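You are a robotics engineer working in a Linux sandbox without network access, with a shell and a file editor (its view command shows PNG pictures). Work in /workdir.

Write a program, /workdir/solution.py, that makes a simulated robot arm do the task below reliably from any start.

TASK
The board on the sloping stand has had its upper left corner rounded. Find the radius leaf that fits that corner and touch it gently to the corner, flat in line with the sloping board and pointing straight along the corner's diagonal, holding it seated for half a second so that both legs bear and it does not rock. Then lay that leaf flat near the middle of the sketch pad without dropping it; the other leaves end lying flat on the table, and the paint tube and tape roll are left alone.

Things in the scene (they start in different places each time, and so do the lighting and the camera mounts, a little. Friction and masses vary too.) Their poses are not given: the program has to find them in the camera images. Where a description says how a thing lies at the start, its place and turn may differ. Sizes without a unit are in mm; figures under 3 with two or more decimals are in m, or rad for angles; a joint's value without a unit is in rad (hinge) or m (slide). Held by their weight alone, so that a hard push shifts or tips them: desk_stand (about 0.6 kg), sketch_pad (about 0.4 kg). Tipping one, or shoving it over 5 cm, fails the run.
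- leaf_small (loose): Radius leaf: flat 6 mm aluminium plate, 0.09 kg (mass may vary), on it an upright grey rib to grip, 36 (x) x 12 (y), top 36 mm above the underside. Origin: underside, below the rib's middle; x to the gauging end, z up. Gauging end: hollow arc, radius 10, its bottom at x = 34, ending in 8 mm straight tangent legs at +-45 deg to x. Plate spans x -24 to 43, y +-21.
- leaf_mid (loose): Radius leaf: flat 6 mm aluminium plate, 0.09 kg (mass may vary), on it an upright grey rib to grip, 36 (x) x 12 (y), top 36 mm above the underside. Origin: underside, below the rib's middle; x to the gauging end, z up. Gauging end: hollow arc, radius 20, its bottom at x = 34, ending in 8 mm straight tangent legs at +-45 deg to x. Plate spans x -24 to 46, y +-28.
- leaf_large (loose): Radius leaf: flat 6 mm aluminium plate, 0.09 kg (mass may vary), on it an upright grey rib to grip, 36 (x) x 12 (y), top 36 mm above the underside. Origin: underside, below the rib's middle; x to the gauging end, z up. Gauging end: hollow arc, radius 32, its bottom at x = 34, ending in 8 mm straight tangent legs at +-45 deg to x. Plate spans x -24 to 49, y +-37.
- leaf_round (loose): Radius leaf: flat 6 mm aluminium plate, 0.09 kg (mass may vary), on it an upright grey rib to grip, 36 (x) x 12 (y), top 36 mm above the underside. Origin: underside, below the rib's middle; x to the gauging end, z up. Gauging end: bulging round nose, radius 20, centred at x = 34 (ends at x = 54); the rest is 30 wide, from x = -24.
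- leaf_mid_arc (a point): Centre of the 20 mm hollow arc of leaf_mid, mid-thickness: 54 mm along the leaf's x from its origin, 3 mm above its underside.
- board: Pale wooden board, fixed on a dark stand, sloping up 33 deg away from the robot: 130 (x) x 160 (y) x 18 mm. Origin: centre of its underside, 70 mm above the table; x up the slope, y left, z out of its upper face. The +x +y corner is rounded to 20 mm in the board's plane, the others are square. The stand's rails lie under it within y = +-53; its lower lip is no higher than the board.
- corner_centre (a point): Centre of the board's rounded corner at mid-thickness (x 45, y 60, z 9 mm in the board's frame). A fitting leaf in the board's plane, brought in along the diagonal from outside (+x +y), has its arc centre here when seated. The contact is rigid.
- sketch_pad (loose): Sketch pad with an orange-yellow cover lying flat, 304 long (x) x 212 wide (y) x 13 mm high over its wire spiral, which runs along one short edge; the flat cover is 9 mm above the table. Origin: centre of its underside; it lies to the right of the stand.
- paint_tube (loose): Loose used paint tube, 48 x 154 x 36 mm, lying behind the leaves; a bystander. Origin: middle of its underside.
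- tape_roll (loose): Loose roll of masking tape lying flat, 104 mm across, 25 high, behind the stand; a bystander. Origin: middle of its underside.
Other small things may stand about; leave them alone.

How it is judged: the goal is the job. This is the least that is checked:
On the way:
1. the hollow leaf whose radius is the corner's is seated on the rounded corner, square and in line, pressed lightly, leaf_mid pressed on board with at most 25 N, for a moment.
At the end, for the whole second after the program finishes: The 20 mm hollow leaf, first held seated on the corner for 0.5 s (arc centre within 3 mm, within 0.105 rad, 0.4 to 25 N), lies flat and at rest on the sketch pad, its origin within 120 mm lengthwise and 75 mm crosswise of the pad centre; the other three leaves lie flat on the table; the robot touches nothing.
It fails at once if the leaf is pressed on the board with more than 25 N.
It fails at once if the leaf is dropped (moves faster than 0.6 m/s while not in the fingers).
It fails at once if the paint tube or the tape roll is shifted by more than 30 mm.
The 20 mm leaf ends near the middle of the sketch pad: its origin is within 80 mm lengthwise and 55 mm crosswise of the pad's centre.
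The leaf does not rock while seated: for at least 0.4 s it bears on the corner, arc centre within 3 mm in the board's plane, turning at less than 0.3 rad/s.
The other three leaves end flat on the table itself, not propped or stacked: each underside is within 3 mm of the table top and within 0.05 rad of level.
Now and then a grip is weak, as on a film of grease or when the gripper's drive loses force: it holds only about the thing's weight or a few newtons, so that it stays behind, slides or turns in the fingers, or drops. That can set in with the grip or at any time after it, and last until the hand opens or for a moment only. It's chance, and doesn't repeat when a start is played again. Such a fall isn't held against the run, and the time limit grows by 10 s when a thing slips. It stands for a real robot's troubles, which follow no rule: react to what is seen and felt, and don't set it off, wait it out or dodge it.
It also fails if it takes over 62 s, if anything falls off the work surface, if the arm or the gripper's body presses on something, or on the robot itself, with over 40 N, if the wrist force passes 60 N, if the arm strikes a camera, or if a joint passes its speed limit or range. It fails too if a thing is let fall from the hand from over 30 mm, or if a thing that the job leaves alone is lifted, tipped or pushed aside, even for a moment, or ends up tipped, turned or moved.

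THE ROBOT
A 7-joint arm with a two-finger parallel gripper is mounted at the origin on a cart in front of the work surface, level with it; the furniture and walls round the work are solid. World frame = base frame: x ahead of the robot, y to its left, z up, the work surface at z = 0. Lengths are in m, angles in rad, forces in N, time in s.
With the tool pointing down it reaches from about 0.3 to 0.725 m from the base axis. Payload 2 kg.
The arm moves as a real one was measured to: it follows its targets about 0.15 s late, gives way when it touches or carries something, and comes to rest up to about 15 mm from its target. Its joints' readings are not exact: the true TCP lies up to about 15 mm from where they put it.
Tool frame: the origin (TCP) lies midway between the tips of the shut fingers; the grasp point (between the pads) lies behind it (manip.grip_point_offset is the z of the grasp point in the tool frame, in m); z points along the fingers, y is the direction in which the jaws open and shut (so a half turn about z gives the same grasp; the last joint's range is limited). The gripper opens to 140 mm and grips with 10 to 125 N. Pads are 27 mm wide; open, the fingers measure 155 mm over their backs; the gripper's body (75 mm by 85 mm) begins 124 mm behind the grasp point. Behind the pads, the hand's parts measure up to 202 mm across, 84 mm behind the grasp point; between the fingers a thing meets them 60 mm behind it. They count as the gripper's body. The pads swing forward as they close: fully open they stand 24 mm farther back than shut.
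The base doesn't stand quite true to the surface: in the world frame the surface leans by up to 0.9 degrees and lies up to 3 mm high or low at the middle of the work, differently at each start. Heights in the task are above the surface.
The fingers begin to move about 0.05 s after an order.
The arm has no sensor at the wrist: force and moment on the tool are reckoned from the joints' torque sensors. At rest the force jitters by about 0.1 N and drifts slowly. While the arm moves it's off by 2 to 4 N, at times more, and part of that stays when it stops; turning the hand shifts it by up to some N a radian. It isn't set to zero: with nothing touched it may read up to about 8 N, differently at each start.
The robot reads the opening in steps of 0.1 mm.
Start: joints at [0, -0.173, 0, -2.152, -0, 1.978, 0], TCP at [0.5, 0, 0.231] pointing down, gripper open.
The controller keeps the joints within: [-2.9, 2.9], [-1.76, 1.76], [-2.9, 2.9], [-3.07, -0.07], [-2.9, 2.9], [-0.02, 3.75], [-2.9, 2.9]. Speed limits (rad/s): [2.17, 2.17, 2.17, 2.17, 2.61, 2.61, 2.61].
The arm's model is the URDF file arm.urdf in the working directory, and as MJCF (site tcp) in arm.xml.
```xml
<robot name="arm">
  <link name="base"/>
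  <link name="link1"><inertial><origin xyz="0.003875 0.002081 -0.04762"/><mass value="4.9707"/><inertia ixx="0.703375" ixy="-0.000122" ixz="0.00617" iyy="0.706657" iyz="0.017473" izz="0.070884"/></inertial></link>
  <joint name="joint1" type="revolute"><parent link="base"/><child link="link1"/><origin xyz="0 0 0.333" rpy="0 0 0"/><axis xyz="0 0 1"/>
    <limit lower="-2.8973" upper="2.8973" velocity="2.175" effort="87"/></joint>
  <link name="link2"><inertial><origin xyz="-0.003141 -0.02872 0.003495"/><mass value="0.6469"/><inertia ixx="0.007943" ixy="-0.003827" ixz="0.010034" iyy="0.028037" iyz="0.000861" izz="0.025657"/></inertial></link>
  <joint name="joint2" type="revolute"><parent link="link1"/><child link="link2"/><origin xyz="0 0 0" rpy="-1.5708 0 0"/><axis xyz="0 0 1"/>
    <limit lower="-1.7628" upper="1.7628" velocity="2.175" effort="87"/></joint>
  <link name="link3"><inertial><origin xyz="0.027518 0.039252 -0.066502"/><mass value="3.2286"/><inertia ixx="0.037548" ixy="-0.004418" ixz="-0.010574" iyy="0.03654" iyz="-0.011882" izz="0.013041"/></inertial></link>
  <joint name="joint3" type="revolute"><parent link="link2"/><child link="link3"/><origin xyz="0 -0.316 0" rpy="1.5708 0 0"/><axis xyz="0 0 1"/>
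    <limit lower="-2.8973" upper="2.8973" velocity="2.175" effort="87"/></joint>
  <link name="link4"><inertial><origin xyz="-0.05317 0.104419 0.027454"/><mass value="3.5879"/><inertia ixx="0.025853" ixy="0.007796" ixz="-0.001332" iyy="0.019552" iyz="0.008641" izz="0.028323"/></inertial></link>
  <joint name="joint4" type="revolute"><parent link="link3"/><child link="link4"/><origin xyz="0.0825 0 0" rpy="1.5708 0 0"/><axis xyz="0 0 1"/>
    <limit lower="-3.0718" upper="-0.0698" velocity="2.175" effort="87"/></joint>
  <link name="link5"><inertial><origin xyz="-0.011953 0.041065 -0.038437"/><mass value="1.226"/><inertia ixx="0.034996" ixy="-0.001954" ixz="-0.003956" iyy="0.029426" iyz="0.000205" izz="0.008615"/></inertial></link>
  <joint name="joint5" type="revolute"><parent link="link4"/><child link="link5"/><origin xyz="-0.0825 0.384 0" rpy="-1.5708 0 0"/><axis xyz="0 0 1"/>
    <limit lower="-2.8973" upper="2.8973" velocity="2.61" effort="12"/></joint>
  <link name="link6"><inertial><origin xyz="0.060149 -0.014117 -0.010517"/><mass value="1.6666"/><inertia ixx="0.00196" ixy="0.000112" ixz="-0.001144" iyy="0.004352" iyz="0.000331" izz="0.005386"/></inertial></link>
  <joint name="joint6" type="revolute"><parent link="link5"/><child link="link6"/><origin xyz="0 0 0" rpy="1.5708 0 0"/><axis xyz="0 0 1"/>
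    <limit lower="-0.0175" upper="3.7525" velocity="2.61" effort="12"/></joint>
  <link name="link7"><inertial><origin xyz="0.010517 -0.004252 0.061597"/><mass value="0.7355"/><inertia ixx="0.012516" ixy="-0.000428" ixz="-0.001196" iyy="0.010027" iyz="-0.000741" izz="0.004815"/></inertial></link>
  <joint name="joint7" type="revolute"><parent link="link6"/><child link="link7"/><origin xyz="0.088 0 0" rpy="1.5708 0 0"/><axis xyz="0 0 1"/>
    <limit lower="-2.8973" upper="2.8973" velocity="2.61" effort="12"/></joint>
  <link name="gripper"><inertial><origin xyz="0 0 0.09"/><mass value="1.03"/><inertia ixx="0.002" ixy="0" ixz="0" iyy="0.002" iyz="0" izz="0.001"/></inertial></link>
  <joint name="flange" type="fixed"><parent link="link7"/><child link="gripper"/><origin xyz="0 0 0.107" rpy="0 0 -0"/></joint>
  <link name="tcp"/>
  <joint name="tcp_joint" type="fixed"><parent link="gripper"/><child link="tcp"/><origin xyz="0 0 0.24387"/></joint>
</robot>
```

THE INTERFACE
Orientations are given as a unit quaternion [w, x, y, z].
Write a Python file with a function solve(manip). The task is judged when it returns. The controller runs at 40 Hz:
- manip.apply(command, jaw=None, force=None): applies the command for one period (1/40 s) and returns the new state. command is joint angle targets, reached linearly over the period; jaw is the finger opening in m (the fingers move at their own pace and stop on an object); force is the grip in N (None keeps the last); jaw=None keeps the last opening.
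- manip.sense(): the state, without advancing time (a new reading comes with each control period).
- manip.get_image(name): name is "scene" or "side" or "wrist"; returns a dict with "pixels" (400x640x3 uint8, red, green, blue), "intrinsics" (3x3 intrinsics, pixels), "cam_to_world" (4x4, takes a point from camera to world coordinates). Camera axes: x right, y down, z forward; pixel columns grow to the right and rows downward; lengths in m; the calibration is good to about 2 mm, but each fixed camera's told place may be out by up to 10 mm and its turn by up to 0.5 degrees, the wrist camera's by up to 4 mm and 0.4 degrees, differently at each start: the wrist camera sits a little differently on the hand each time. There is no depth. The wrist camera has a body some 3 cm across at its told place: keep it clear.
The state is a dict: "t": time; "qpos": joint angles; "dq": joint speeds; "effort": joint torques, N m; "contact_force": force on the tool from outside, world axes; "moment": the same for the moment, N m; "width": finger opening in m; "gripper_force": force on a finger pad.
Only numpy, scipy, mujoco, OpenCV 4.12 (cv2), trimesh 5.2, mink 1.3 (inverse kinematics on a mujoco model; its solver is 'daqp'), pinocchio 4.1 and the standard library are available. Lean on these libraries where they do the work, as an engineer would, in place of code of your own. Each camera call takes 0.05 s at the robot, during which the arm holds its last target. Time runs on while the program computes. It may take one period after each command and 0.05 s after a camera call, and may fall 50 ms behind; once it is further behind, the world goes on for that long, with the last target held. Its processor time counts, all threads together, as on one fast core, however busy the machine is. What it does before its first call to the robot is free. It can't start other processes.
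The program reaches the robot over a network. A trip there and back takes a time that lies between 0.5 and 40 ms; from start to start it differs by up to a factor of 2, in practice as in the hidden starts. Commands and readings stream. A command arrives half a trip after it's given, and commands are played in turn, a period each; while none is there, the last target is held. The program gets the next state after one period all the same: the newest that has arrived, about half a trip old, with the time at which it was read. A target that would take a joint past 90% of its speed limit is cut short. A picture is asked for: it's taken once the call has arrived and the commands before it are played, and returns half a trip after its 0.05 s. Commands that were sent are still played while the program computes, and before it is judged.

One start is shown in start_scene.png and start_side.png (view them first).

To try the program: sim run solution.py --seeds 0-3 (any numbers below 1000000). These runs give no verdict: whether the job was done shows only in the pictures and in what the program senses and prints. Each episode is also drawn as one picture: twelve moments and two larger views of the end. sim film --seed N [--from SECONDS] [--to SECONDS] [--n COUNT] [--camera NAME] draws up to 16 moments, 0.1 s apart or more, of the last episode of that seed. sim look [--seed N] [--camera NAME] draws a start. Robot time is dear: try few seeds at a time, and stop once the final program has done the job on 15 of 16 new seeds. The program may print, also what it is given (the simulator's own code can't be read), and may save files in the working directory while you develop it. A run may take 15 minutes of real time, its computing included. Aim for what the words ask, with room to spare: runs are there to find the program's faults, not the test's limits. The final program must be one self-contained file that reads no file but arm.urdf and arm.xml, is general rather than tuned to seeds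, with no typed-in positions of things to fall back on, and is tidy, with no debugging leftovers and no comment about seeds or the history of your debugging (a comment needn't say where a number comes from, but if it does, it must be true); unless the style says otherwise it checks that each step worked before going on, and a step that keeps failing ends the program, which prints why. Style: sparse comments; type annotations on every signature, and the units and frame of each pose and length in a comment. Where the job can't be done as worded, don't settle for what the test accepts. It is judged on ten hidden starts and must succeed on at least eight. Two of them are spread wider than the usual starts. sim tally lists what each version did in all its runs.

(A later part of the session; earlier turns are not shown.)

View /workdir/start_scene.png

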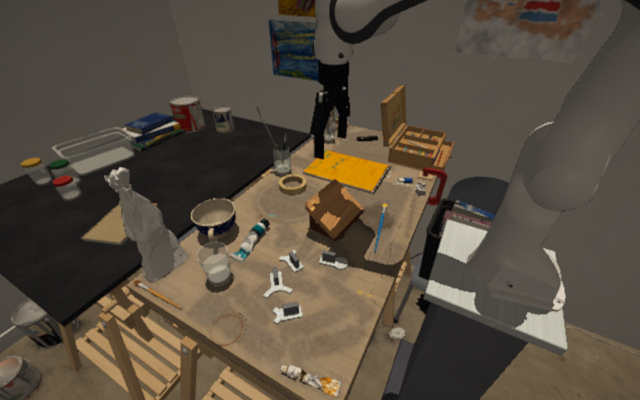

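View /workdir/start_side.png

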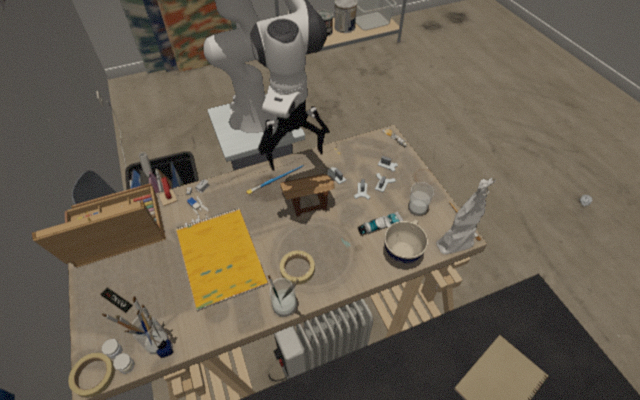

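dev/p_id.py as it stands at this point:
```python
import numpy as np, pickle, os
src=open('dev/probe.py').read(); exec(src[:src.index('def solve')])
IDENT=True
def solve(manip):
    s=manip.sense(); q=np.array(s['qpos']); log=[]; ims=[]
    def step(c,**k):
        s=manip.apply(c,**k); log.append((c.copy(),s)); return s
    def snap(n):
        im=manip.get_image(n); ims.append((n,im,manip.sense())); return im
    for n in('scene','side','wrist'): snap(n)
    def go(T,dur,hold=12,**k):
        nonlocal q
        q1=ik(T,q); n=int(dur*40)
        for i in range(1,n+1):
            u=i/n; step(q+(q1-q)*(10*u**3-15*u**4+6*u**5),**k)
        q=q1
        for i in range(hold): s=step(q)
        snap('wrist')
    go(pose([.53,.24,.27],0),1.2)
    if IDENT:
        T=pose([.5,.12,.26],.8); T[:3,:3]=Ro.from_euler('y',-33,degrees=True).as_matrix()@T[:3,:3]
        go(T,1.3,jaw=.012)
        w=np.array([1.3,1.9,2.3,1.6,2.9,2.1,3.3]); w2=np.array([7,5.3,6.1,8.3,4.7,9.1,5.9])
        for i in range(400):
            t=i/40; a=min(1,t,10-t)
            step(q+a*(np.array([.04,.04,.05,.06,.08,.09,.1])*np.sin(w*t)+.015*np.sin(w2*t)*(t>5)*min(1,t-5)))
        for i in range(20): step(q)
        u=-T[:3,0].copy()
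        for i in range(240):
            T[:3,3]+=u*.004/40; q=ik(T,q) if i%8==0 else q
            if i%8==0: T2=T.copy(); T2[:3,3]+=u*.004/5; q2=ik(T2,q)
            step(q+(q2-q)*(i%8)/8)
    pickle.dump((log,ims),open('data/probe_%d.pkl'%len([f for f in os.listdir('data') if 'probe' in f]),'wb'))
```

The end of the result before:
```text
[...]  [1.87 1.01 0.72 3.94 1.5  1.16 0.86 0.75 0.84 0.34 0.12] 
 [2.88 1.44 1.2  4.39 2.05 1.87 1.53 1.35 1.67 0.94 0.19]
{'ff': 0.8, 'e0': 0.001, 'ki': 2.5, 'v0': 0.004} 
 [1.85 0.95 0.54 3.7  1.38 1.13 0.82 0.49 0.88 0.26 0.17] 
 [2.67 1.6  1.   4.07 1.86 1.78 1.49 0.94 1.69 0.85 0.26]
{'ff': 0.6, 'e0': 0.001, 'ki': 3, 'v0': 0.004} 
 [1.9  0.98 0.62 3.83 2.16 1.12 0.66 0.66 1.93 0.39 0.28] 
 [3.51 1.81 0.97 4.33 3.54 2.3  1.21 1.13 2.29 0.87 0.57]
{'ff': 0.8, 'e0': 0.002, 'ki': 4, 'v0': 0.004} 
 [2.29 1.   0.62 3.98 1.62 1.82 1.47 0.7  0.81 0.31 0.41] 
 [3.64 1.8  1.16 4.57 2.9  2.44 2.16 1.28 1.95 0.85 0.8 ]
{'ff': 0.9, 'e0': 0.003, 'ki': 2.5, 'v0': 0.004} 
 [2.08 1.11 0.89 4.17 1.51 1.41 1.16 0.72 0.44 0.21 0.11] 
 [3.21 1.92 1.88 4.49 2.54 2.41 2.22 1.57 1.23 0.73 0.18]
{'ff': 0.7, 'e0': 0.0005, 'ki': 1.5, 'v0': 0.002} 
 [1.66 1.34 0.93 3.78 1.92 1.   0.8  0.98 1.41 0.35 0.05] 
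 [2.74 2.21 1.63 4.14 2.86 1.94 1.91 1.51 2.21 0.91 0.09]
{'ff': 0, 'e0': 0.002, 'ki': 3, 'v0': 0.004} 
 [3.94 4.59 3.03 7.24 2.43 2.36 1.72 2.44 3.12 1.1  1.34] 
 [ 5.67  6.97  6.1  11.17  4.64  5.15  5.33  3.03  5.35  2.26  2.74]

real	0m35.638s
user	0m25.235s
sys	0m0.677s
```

```bash
cd /workdir; cat > dev/part_vis.py <<'E'
# ---------------------------------------------------------------- shapes

@dataclass
class Outline:
    """Samples along the rim of a flat top face, in the thing's own frame."""
    points: Array    # m
    normals: Array   # unit, outwards
    thickness: float  # m, of the side face below the rim
    metal: bool

    def part(self, keep: Array) -> Outline:
        return Outline(self.points[keep], self.normals[keep], self.thickness, self.metal)


def line(start: Any, end: Any, spacing: float) -> Array:
    """Rows of x, y (mm) and right-hand normal along a segment, short of its ends."""
    start, end = np.array(start, float), np.array(end, float)
    length = np.linalg.norm(end - start)
    along = (end - start) / length
    stations = np.linspace(1.6, length - 1.6, max(2, round(length / spacing)))
    return np.c_[start + stations[:, None] * along, np.tile([along[1], -along[0]], (len(stations), 1))]


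def arc(centre: Any, radius: float, start: float, end: float, spacing: float) -> Array:
    """Rows of x, y (mm) and right-hand normal along an arc between two angles (rad)."""
    angles = np.linspace(start, end, max(2, round(abs(end - start) * radius / spacing)))
    radial = np.c_[np.cos(angles), np.sin(angles)]
    return np.c_[centre + radius * radial, np.sign(end - start) * radial]


def make_outline(rows: Array, top: float, thickness: float, metal: bool) -> Outline:
    """From rows of x, y and normal, with x, y, the rim's height and the thickness in mm."""
    points = np.c_[rows[:, :2], np.full(len(rows), top)] / 1000
    return Outline(points, np.c_[rows[:, 2:], np.zeros(len(rows))], thickness / 1000, metal)


def leaf_outline(radius: float) -> Outline:
    """A hollow leaf of this radius (mm): a 12 mm band on a 30 mm handle, in the leaf's frame."""
    centre, outer = np.array([34 + radius, 0.0]), radius + 12
    out, along = np.array([-1, -1]) / np.sqrt(2), np.array([1, -1]) / np.sqrt(2)
    neck = np.arcsin(15 / outer)
    flank, tip = centre + outer * out, centre + radius * out + 8 * along
    half = np.vstack([
        line((-24, 0), (-24, -15), 2.5),
        line((-24, -15), (centre[0] - outer * np.cos(neck), -15), 2.5),
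        arc(centre, outer, np.pi + neck + 1.6 / outer, 1.25 * np.pi, 1.2),
        line(flank - along, flank + 8 * along, 1.2),
        line(flank + 8 * along, tip, 1.2),
        line(tip, tip - 9 * along, 1.2),
        arc(centre, radius, 1.25 * np.pi, np.pi + 0.6 / radius, 1.2)])
    return make_outline(np.vstack([half, half * [1, -1, 1, -1]]), 6, 6, True)


# The corner frame has the board's axes and its origin at the rounded corner's centre, mid-thickness.
CORNER_RADIUS = 20  # mm
BOARD_SLOPE = np.radians(33)
CORNER_IN_BOARD = np.array([0.045, 0.060, 0.009])  # m, board frame
BOARD_HEIGHT = 0.070  # m, of the board's origin above the table
BOARD = make_outline(np.vstack([
    line((-110, -140), (20, -140), 3), line((20, -140), (20, 0), 3),
    arc((0, 0), CORNER_RADIUS, 0, np.pi / 2, 2),
    line((0, 20), (-110, 20), 3), line((-110, 20), (-110, -140), 3)]), 9, 18, False)  # corner frame
LEAVES = {radius: leaf_outline(radius) for radius in (10, 20, 32)}
LEAF = LEAVES[CORNER_RADIUS]
LEAF_FRONT = LEAF.part(LEAF.points[:, 0] > 0.021)  # what the camera sees of a held leaf
PAD_SIZE = np.array([0.304, 0.212])  # m
PAD_TOP = 0.009  # m above the table


# ---------------------------------------------------------------- vision

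class View:
    """A picture with its camera pose and a mask of what the hand covers."""

    def __init__(self, image: dict[str, Array]) -> None:
        self.rgb = np.asarray(image["pixels"], np.float32)
        self.intrinsics = np.asarray(image["intrinsics"])
        self.camera = np.asarray(image["cam_to_world"])
        logs = np.log(cv2.GaussianBlur(self.rgb, (0, 0), 0.6) + 4)
        # Red over blue ignores shadows: low on metal, middling on the table, high on the board.
        self.warmth = logs[..., 0] - logs[..., 2]
        self.light = logs[..., 2]
        self.free = np.zeros(self.warmth.shape, np.float32)
        self.free[4:-4, 4:-4] = 1

    def project(self, points: Array) -> Array:
        rays = transform(np.linalg.inv(self.camera), points) @ self.intrinsics.T
        return rays[..., :2] / np.maximum(rays[..., 2:], 1e-3)

    def on_level(self, pixels: Array, height: float) -> Array:
        """World points (m) seen at these pixels on the level plane at a world height (m)."""
        rays = np.c_[pixels, np.ones(len(pixels))] @ np.linalg.inv(self.intrinsics).T @ self.camera[:3, :3].T
        return self.camera[:3, 3] + rays * (height - self.camera[2, 3]) / rays[:, 2:]

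    def cover(self, points: Array, margin: int) -> None:
        """Masks the hull of world points (m), grown by a margin (px)."""
        hull = cv2.convexHull(self.project(points).round().astype(np.int32))
        cv2.fillConvexPoly(self.free, hull, 0)
        cv2.polylines(self.free, [hull], True, 0, 2 * margin)

    def cover_fingers(self, tool: Array, width: float) -> None:
        gap, back = width / 2, -0.024 * (width / 0.14) ** 2
        for side in (-1, 1):
            for section in ([(gap, 0), (gap + 0.007, 0), (gap, -0.07), (gap + 0.022, -0.07)],
                            [(gap, -0.06), (gap + 0.04, -0.06), (0.005, -0.15), (gap / 2 + 0.075, -0.11)]):
                corners = [(x, side * y, z + back) for y, z in section for x in (-0.016, 0.016)]
                self.cover(transform(tool, np.array(corners)), 6)


def sample(image: Array, pixels: Array) -> Array:
    """Bilinear samples at a 2-D grid of pixel positions; zero outside the picture."""
    return cv2.remap(image, pixels.astype(np.float32), None, cv2.INTER_LINEAR)


def rim_score(view: View, shape: Outline, poses: Array, shifts: Array, margin: float) -> Array:
    """Mean contrast (-1 to 1) across the rim, +-margin (m), for each pose and world shift (m)."""
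    scores = []
    for placed in poses:
        inner, outer = (view.project(transform(placed, shape.points + step * shape.normals) + shifts[:, None])
                        for step in (-margin, margin))
        inside, outside = sample(view.warmth, inner), sample(view.warmth, outer)
        darker = (sample(view.light, inner) - sample(view.light, outer)) / 0.8
        if shape.metal:
            contrast = np.maximum((outside - inside) / 0.12, darker - 0.5)
        else:
            table = np.median(view.warmth[::8, ::8])
            wood = (inside > table + 0.08) & (inside < table + 0.55)
            contrast = np.where(wood, np.abs(outside - inside) / 0.15, -0.5)
        seen = sample(view.free, inner) * sample(view.free, outer)
        scores.append((np.clip(contrast, -1, 1) * seen).mean(axis=1))
    return np.array(scores)


def search(view: View, shape: Outline, poses: Array, axes: Array, reach: float,
           step: float) -> tuple[Array, float]:
    """Best of the poses when shifted up to reach (m) along two world axes, and its score."""
    offsets = np.arange(-reach, reach + step / 2, step)
    shifts = np.stack(np.meshgrid(offsets, offsets), -1).reshape(-1, 2) @ axes
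    sparse = shape.part(np.arange(len(shape.points)) % max(1, len(shape.points) // 50) == 0)
    scores = rim_score(view, sparse, poses, shifts, 1.3 * step)
    turn, shift = np.unravel_index(scores.argmax(), scores.shape)
    return pose(shifts[shift]) @ poses[turn], float(scores.max())


def search_near(view: View, shape: Outline, guess: Array, reach: float, step: float,
                turn: float) -> tuple[Array, float]:
    """Searches the guess's own plane, up to reach (m) and turn (rad)."""
    poses = np.array([guess @ pose(rotvec=(0, 0, angle)) for angle in np.linspace(-turn, turn, 7)])
    return search(view, shape, poses, guess[:3, :2].T, reach, step)


def find_edges(view: View, shape: Outline, placed: Array, reach: float) -> tuple[Array, Array, Array]:
    """For each rim sample: the edge's pixel, its normal in the picture and whether it was found."""
    pixels = view.project(transform(placed, shape.points))
    tangents = np.cross([0, 0, 1], shape.normals)
    along = view.project(transform(placed, shape.points + 1e-3 * tangents)) - pixels
    along /= np.linalg.norm(along, axis=1, keepdims=True)
    normals = np.c_[-along[:, 1], along[:, 0]]
    side = ((view.project(transform(placed, shape.points - [0, 0, shape.thickness])) - pixels) * normals).sum(1)
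    side = np.maximum(side, 0)  # px, width of the side face where it shows

    def profile(image: Array, centres: Array, steps: Array) -> Array:
        grid = centres[:, None] + steps[:, None] * normals[:, None]
        return sum(sample(image, grid + shift * along[:, None]) for shift in (-1, 0, 1)) / 3

    steps = np.arange(-reach - 1, reach + 1.25, 0.5)
    warmer, lighter = (p[:, 4:] - p[:, :-4] for p in (profile(i, pixels, steps) for i in (view.warmth, view.light)))
    if shape.metal:
        strength = np.maximum(warmer, 0) + 0.15 * np.maximum(-lighter, 0)
    else:
        lip = shape.normals[:, :1] < -0.9
        strength = np.where(lip, -0.2 * lighter, np.abs(warmer))
    best = (strength * np.exp(-0.5 * (steps[2:-2] / (1.5 * reach)) ** 2)).argmax(axis=1)
    found = strength[np.arange(len(best)), best] > 0.04
    pixels = pixels + (steps[2:-2][best] - np.minimum(side, 3) / 2)[:, None] * normals

    # Sub-pixel: fit top face, side face and background as blurred steps of free colour.
    steps, trials = np.arange(-3.5, 4.75, 0.5), np.arange(-1.8, 1.85, 0.1)
    colours = profile(view.rgb, pixels, steps)
    colours -= colours.mean(axis=1, keepdims=True)
    offset = steps - trials[:, None]
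    first = np.broadcast_to(ndtr(offset / BLUR), (len(pixels), *offset.shape))
    basis = np.stack([first, first - ndtr((offset - side[:, None, None]) / BLUR)], axis=2)
    basis = basis - basis.mean(axis=3, keepdims=True)
    moments = basis @ colours[:, None]
    gram = basis @ basis.swapaxes(2, 3) + np.diag([1e-6, RIDGE])
    explained = (moments * np.linalg.solve(gram, moments)).sum(axis=(2, 3))
    best = explained.argmax(axis=1)
    found &= (best > 0) & (best < len(trials) - 1)
    found &= explained.max(axis=1) > 0.9 * (colours ** 2).sum(axis=(1, 2))
    pixels = pixels + trials[best][:, None] * normals
    return pixels, normals, found & (sample(view.free, pixels[None])[0] > 0.99)

BLUR=0.8; RIDGE=0.02

@dataclass
class Fit:
    pose: Array
    agrees: Array  # per rim sample: an edge lies where the pose puts it
    share: float   # of the rim samples in sight that agree
    dbg: Any=None


def fit(view: View, shape: Outline, guess: Array, spread: Any, reaches: tuple[float, ...] = (5, 2.5, 2)) -> Fit:
    """Fits the rim to the picture's edges, looking for them within each reach (px) in turn.

    spread is the guess's uncertainty along (m) and about (rad) its own three axes.
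    """
    scale = np.r_[spread, 0.3]
    state = np.zeros(7)  # pose correction, then the bloom of the edges in px; in units of scale

    def placed(x: Array) -> Array:
        return guess @ pose(x[:3] * scale[:3], x[3:6] * scale[3:6])

    def misfit(x: Array) -> Array:
        return ((view.project(transform(placed(x), shape.points)) - pixels) * normals).sum(1) + x[6] * scale[6]

    def residuals(x: Array) -> Array:
        errors = misfit(x)[found] / tolerance
        return np.r_[np.sign(errors) * np.sqrt(np.log1p(errors ** 2)), x]

    for reach in reaches:
        pixels, normals, found = find_edges(view, shape, placed(state), reach)
        tolerance = reach / 6
        state = least_squares(residuals, state, method="lm", max_nfev=120, xtol=1e-4, ftol=1e-5).x
    agrees = found & (np.abs(misfit(state)) < 0.8)
    in_sight = sample(view.free, view.project(transform(placed(state), shape.points))[None])[0] > 0.99
    return Fit(placed(state), agrees, agrees.sum() / max(in_sight.sum(), 0.3 * len(agrees)), (pixels,found,misfit(state),state[6]*.3))


def leaf_candidates(view: View, height: float) -> Iterator[Array]:
    """Likely poses of a leaf lying flat at a world height (m), best first."""
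    cell, half = 0.002, 30  # m; cells from a template's middle to its border
    rows, columns = view.warmth.shape
    corners = view.on_level(np.array([(0, 0), (columns, 0), (0, rows), (columns, rows)]), height + 0.006)
    low, high = corners.min(axis=0), corners.max(axis=0)
    grid = np.stack(np.meshgrid(np.arange(low[0], high[0], cell), np.arange(low[1], high[1], cell)), -1)
    pixels = view.project(np.dstack([grid, np.full(grid.shape[:2], low[2])]))
    metal = np.clip((np.median(view.warmth) - view.warmth) / 0.18, 0, 1) * view.free
    plan = sample(metal.astype(np.float32), pixels)
    angles = np.linspace(0, 2 * np.pi, 48, endpoint=False)
    scores = []
    for angle in angles:
        template = np.zeros((2 * half + 1, 2 * half + 1), np.float32)
        for step, weight in ((-0.003, 1), (0.003, -1)):
            spots = transform(pose(rotvec=(0, 0, angle)), LEAF.points + step * LEAF.normals)
            spots = np.round(spots[:, :2] / cell).astype(int) + half
            np.add.at(template, (spots[:, 1], spots[:, 0]), weight / len(spots))
        scores.append(cv2.filter2D(plan, -1, template, borderType=cv2.BORDER_CONSTANT))
    best, turn = np.max(scores, axis=0), np.argmax(scores, axis=0)
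    for _ in range(6):
        _, score, _, (column, row) = cv2.minMaxLoc(best)
        if score < 0.35:
            return
        yield pose((*grid[row, column], height), (0, 0, angles[turn[row, column]]))
        cv2.circle(best, (column, row), 15, 0, -1)


def identify_leaf(view: View, guess: Array) -> Fit | None:
    """The leaf lying near the guess, if the fitting radius explains it better than the others."""
    fits = {}
    for radius, shape in LEAVES.items():
        rough, _ = search_near(view, shape, guess, 0.008, 0.002, 0.15)
        fits[radius] = fit(view, shape, rough, [0.005, 0.005, 0.008, 0.015, 0.015, 0.1], (3, 2))
    merit = {radius: fits[radius].agrees[shape.points[:, 0] > 0.027].mean() for radius, shape in LEAVES.items()}
    print('   merit',{k:round(float(v),2) for k,v in merit.items()},guess[:2,3].round(3)) #DEV
    mine = merit.pop(CORNER_RADIUS)
    return fits[CORNER_RADIUS] if mine > 0.55 and mine > max(merit.values()) + 0.1 else None


def find_leaf(view: View, height: float) -> Array | None:
    for guess in leaf_candidates(view, height):
        leaf = identify_leaf(view, guess)
        if leaf is not None:
            return leaf.pose
    return None


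def find_corner(view: View) -> Array | None:
    """Rough pose of the corner frame, from a picture taken well above the board."""
    excess = view.warmth - np.median(view.warmth)
    wood = ((excess > 0.1) & (excess < 0.5) & (view.free > 0)).astype(np.uint8)
    middle = cv2.minMaxLoc(cv2.blur(wood.astype(np.float32), (101, 101), borderType=cv2.BORDER_CONSTANT))[3]
    origin = view.on_level(np.array([middle]), BOARD_HEIGHT + 0.015)[0] - [0, 0, 0.015]
    yaw = 0.0
    for reach, step, turn in ((0.056, 0.007, 0.8), (0.0075, 0.0025, 0.1)):
        poses = np.array([pose(origin, (0, 0, yaw + angle)) @ pose(rotvec=(0, -BOARD_SLOPE, 0)) @ pose(CORNER_IN_BOARD)
                          for angle in np.linspace(-turn, turn, 17)])
        corner, score = search(view, BOARD, poses, np.eye(3)[:2], reach, step)
        origin, yaw = transform(corner, -CORNER_IN_BOARD), heading(corner)
    print('   corner',score,origin,yaw) #DEV
    return corner if score > 0.55 else None


def find_pad(view: View) -> Array | None:
    """World position (m) of the middle of the pad's cover."""
    red, green, blue = np.moveaxis(view.rgb, 2, 0)
    yellow = (view.warmth > np.median(view.warmth) + 0.5) & (green > 0.6 * red) & (green > 1.5 * blue) & (red > 50)
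    yellow = cv2.morphologyEx(yellow.astype(np.uint8), cv2.MORPH_OPEN, np.ones((5, 5), np.uint8))
    contours, _ = cv2.findContours(yellow, cv2.RETR_EXTERNAL, cv2.CHAIN_APPROX_SIMPLE)
    for contour in sorted(contours, key=cv2.contourArea, reverse=True)[:3]:
        rim = view.on_level(contour[:, 0], PAD_TOP)
        middle, size, _ = cv2.minAreaRect(rim[:, :2].astype(np.float32))
        print('   pad',np.round(middle,3),np.round(size,3)) #DEV
        if np.abs(np.sort(size)[::-1] - PAD_SIZE).max() < 0.03:
            return np.array([*middle, PAD_TOP])
    return None

E
cat > dev/tv.py <<'E'
import pickle,time
exec(open('dev/part_arm.py').read()+open('dev/part_vis.py').read())
np.set_printoptions(precision=3,suppress=True)
class M:
    def sense(s): return dict(qpos=np.zeros(7))
arm=Arm(M()); A=[];B=[]
def draw(v,items):
    im=(v.rgb*(.5+.5*v.free[...,None])).astype(np.uint8)
    for sh,T in items:
        if T is not None:
            for p in v.project(transform(T,sh.points)): cv2.circle(im,tuple(p.round().astype(int)),1,(255,0,0),-1)
    return im
for i in range(1,10):
    log,ims=pickle.load(open('data/probe_%d.pkl'%i,'rb')); print(i)
    vs=[]
    for n,im,s in ims[:4]:
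        v=View(im); vs.append(v)
        if n=='wrist': v.cover_fingers(arm.forward(s['qpos']),s['width'])
    t=time.process_time(); c=find_corner(vs[2]); t1=time.process_time(); l=find_leaf(vs[3],0); t2=time.process_time()
    print(t1-t,t2-t1,None if l is None else l[:3,3],[find_pad(v) for v in vs[:3]])
    A.append(draw(vs[2],[(BOARD,c)])); B.append(draw(vs[3],[(LEAF,l)]))
for n,r in(('a',A),('b',B)): cv2.imwrite('pics/%s.png'%n,np.vstack([np.hstack(r[i:i+3]) for i in (0,3,6)])[...,::-1])
E
python dev/tv.py
```

View /workdir/pics/a.png

View /workdir/pics/b.png

```text
1
   corner 0.7686657905578613 [ 0.545 -0.035  0.07 ] 0.16249999999999995
   merit {10: 0.15, 20: 0.32, 32: 1.0} [0.551 0.384]
   merit {10: 0.94, 20: 0.28, 32: 0.05} [0.499 0.13 ]
   merit {10: 0.41, 20: 0.46, 32: 0.42} [0.529 0.422]
   merit {10: 0.41, 20: 0.42, 32: 0.56} [0.519 0.392]
   merit {10: 0.15, 20: 0.02, 32: 0.0} [0.429 0.178]
   merit {10: 0.34, 20: 0.31, 32: 0.25} [0.625 0.24 ]
   pad [ 0.565 -0.175] [0.407 0.293]
   pad [ 0.507 -0.93 ] [0.306 1.12 ]
   pad [1.717 0.325] [0.055 0.086]
   pad [ 0.559 -0.284] [0.21  0.293]
   pad [ 0.549 -0.278] [0.159 0.286]
   pad [ 0.699 -0.222] [0.028 0.036]
0.14550078999999982 2.461186021 None [None, array([ 0.559, -0.284,  0.009]), None]
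2
   corner 0.8051765561103821 [0.473 0.019 0.07 ] -0.16249999999999995
   merit {10: 0.38, 20: 0.98, 32: 0.2} [0.395 0.406]
   pad [ 0.547 -0.09 ] [0.374 0.301]
   pad [ 0.482 -0.85 ] [0.3   1.026]
   pad [1.758 0.324] [0.055 0.094]
   pad [ 0.571 -0.197] [0.208 0.286]
   pad [ 0.557 -0.224] [0.214 0.298]
0.10118304100000053 1.0512271849999992 [ 0.395  0.407 -0.003] [None, array([ 0.571, -0.197,  0.009]), array([ 0.557, -0.224,  0.009])]
3
   corner 0.9201557040214539 [0.571 0.003 0.07 ] 0.02499999999999999
   merit {10: 0.41, 20: 1.0, 32: 0.2} [0.443 0.38 ]
   pad [ 0.56  -0.149] [0.43  0.315]
   pad [ 0.511 -0.932] [0.306 1.133]
   pad [1.819 0.307] [0.061 0.102]
   pad [ 0.549 -0.257] [0.208 0.286]
   pad [ 0.537 -0.264] [0.182 0.299]
0.09808409600000001 1.0108649419999995 [ 0.445  0.38  -0.003] [None, array([ 0.549, -0.257,  0.009]), array([ 0.537, -0.264,  0.009])]
4
   corner 0.9659920930862427 [ 0.55  -0.015  0.07 ] -0.11249999999999995
   merit {10: 0.4, 20: 0.92, 32: 0.11} [0.423 0.284]
   pad [ 0.576 -0.133] [0.358 0.296]
   pad [ 0.623 -1.056] [0.133 0.811]
   pad [ 0.411 -0.528] [0.19  0.309]
   pad [ 0.56  -0.206] [0.21  0.292]
   pad [ 0.557 -0.225] [0.212 0.296]
0.08801419100000007 1.1587965230000004 [0.423 0.283 0.001] [array([ 0.411, -0.528,  0.009]), array([ 0.56 , -0.206,  0.009]), array([ 0.557, -0.225,  0.009])]
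5
   corner 0.41662001609802246 [ 0.67  -0.085  0.07 ] -0.1499999999999999
   merit {10: 0.34, 20: 0.86, 32: 0.18} [0.549 0.238]
   pad [ 0.506 -0.744] [1.489 0.542]
   pad [1.733 0.326] [0.055 0.085]
   pad [ 3.685 -5.63 ] [0.226 1.599]
   pad [ 0.561 -0.31 ] [0.211 0.295]
   pad [ 0.549 -0.288] [0.14  0.267]
0.11634111299999894 1.138888982000001 [0.547 0.239 0.004] [None, array([ 0.561, -0.31 ,  0.009]), None]
6
   corner 0.6607148051261902 [ 0.479 -0.097  0.07 ] -0.07499999999999998
   merit {10: 0.21, 20: 0.22, 32: 1.0} [0.463 0.34 ]
   merit {10: 0.5, 20: 0.48, 32: 0.49} [0.445 0.368]
   merit {10: 0.25, 20: 0.28, 32: 0.35} [0.475 0.382]
   merit {10: 0.12, 20: 0.06, 32: 0.0} [0.479 0.07 ]
   merit {10: 0.53, 20: 0.26, 32: 0.25} [0.655 0.236]
   merit {10: 0.1, 20: 0.23, 32: 0.12} [0.355 0.234]
   pad [ 0.567 -0.221] [0.375 0.299]
   pad [ 0.399 -0.562] [0.193 0.318]
   pad [ 0.555 -0.279] [0.209 0.291]
   pad [ 0.542 -0.28 ] [0.153 0.295]
0.0933065070000012 1.8387477249999993 None [array([ 0.399, -0.562,  0.009]), array([ 0.555, -0.279,  0.009]), None]
7
   corner 0.9673199653625488 [ 0.635 -0.02   0.07 ] -0.11249999999999995
   merit {10: 0.47, 20: 1.0, 32: 0.15} [0.415 0.106]
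   pad [ 0.585 -0.123] [0.399 0.361]
   pad [ 0.353 -0.586] [0.297 0.39 ]
   pad [ 0.608 -1.061] [0.137 0.714]
   pad [ 0.545 -0.209] [0.291 0.209]
   pad [ 0.551 -0.234] [0.302 0.217]
0.09116611900000038 1.057241736 [0.415 0.106 0.005] [None, array([ 0.545, -0.209,  0.009]), array([ 0.551, -0.234,  0.009])]
8
   corner 0.7818480134010315 [ 0.554 -0.006  0.07 ] 0.0875
   merit {10: 0.35, 20: 1.0, 32: 0.17} [0.435 0.27 ]
   pad [ 0.59 -0.14] [0.379 0.304]
   pad [ 0.557 -0.934] [0.196 1.121]
   pad [  8.643 -11.739] [ 1.054 10.158]
   pad [ 0.568 -0.215] [0.211 0.293]
   pad [ 0.577 -0.231] [0.217 0.301]
0.09405107499999943 1.1669954059999998 [0.435 0.271 0.001] [None, array([ 0.568, -0.215,  0.009]), array([ 0.577, -0.231,  0.009])]
9
   corner 0.7072106003761292 [0.463 0.022 0.07 ] 0.09999999999999999
   merit {10: 0.32, 20: 1.0, 32: 0.18} [0.461 0.208]
   pad [ 0.563 -0.147] [0.301 0.49 ]
   pad [ 0.501 -0.956] [0.306 1.168]
   pad [ 14.733 -20.91 ] [ 2.214 31.829]
   pad [ 0.586 -0.284] [0.291 0.208]
   pad [ 0.556 -0.28 ] [0.159 0.268]
   pad [ 0.707 -0.212] [0.048 0.026]
0.08409000900000052 0.9582753190000002 [0.462 0.209 0.005] [None, array([ 0.586, -0.284,  0.009]), None]
```

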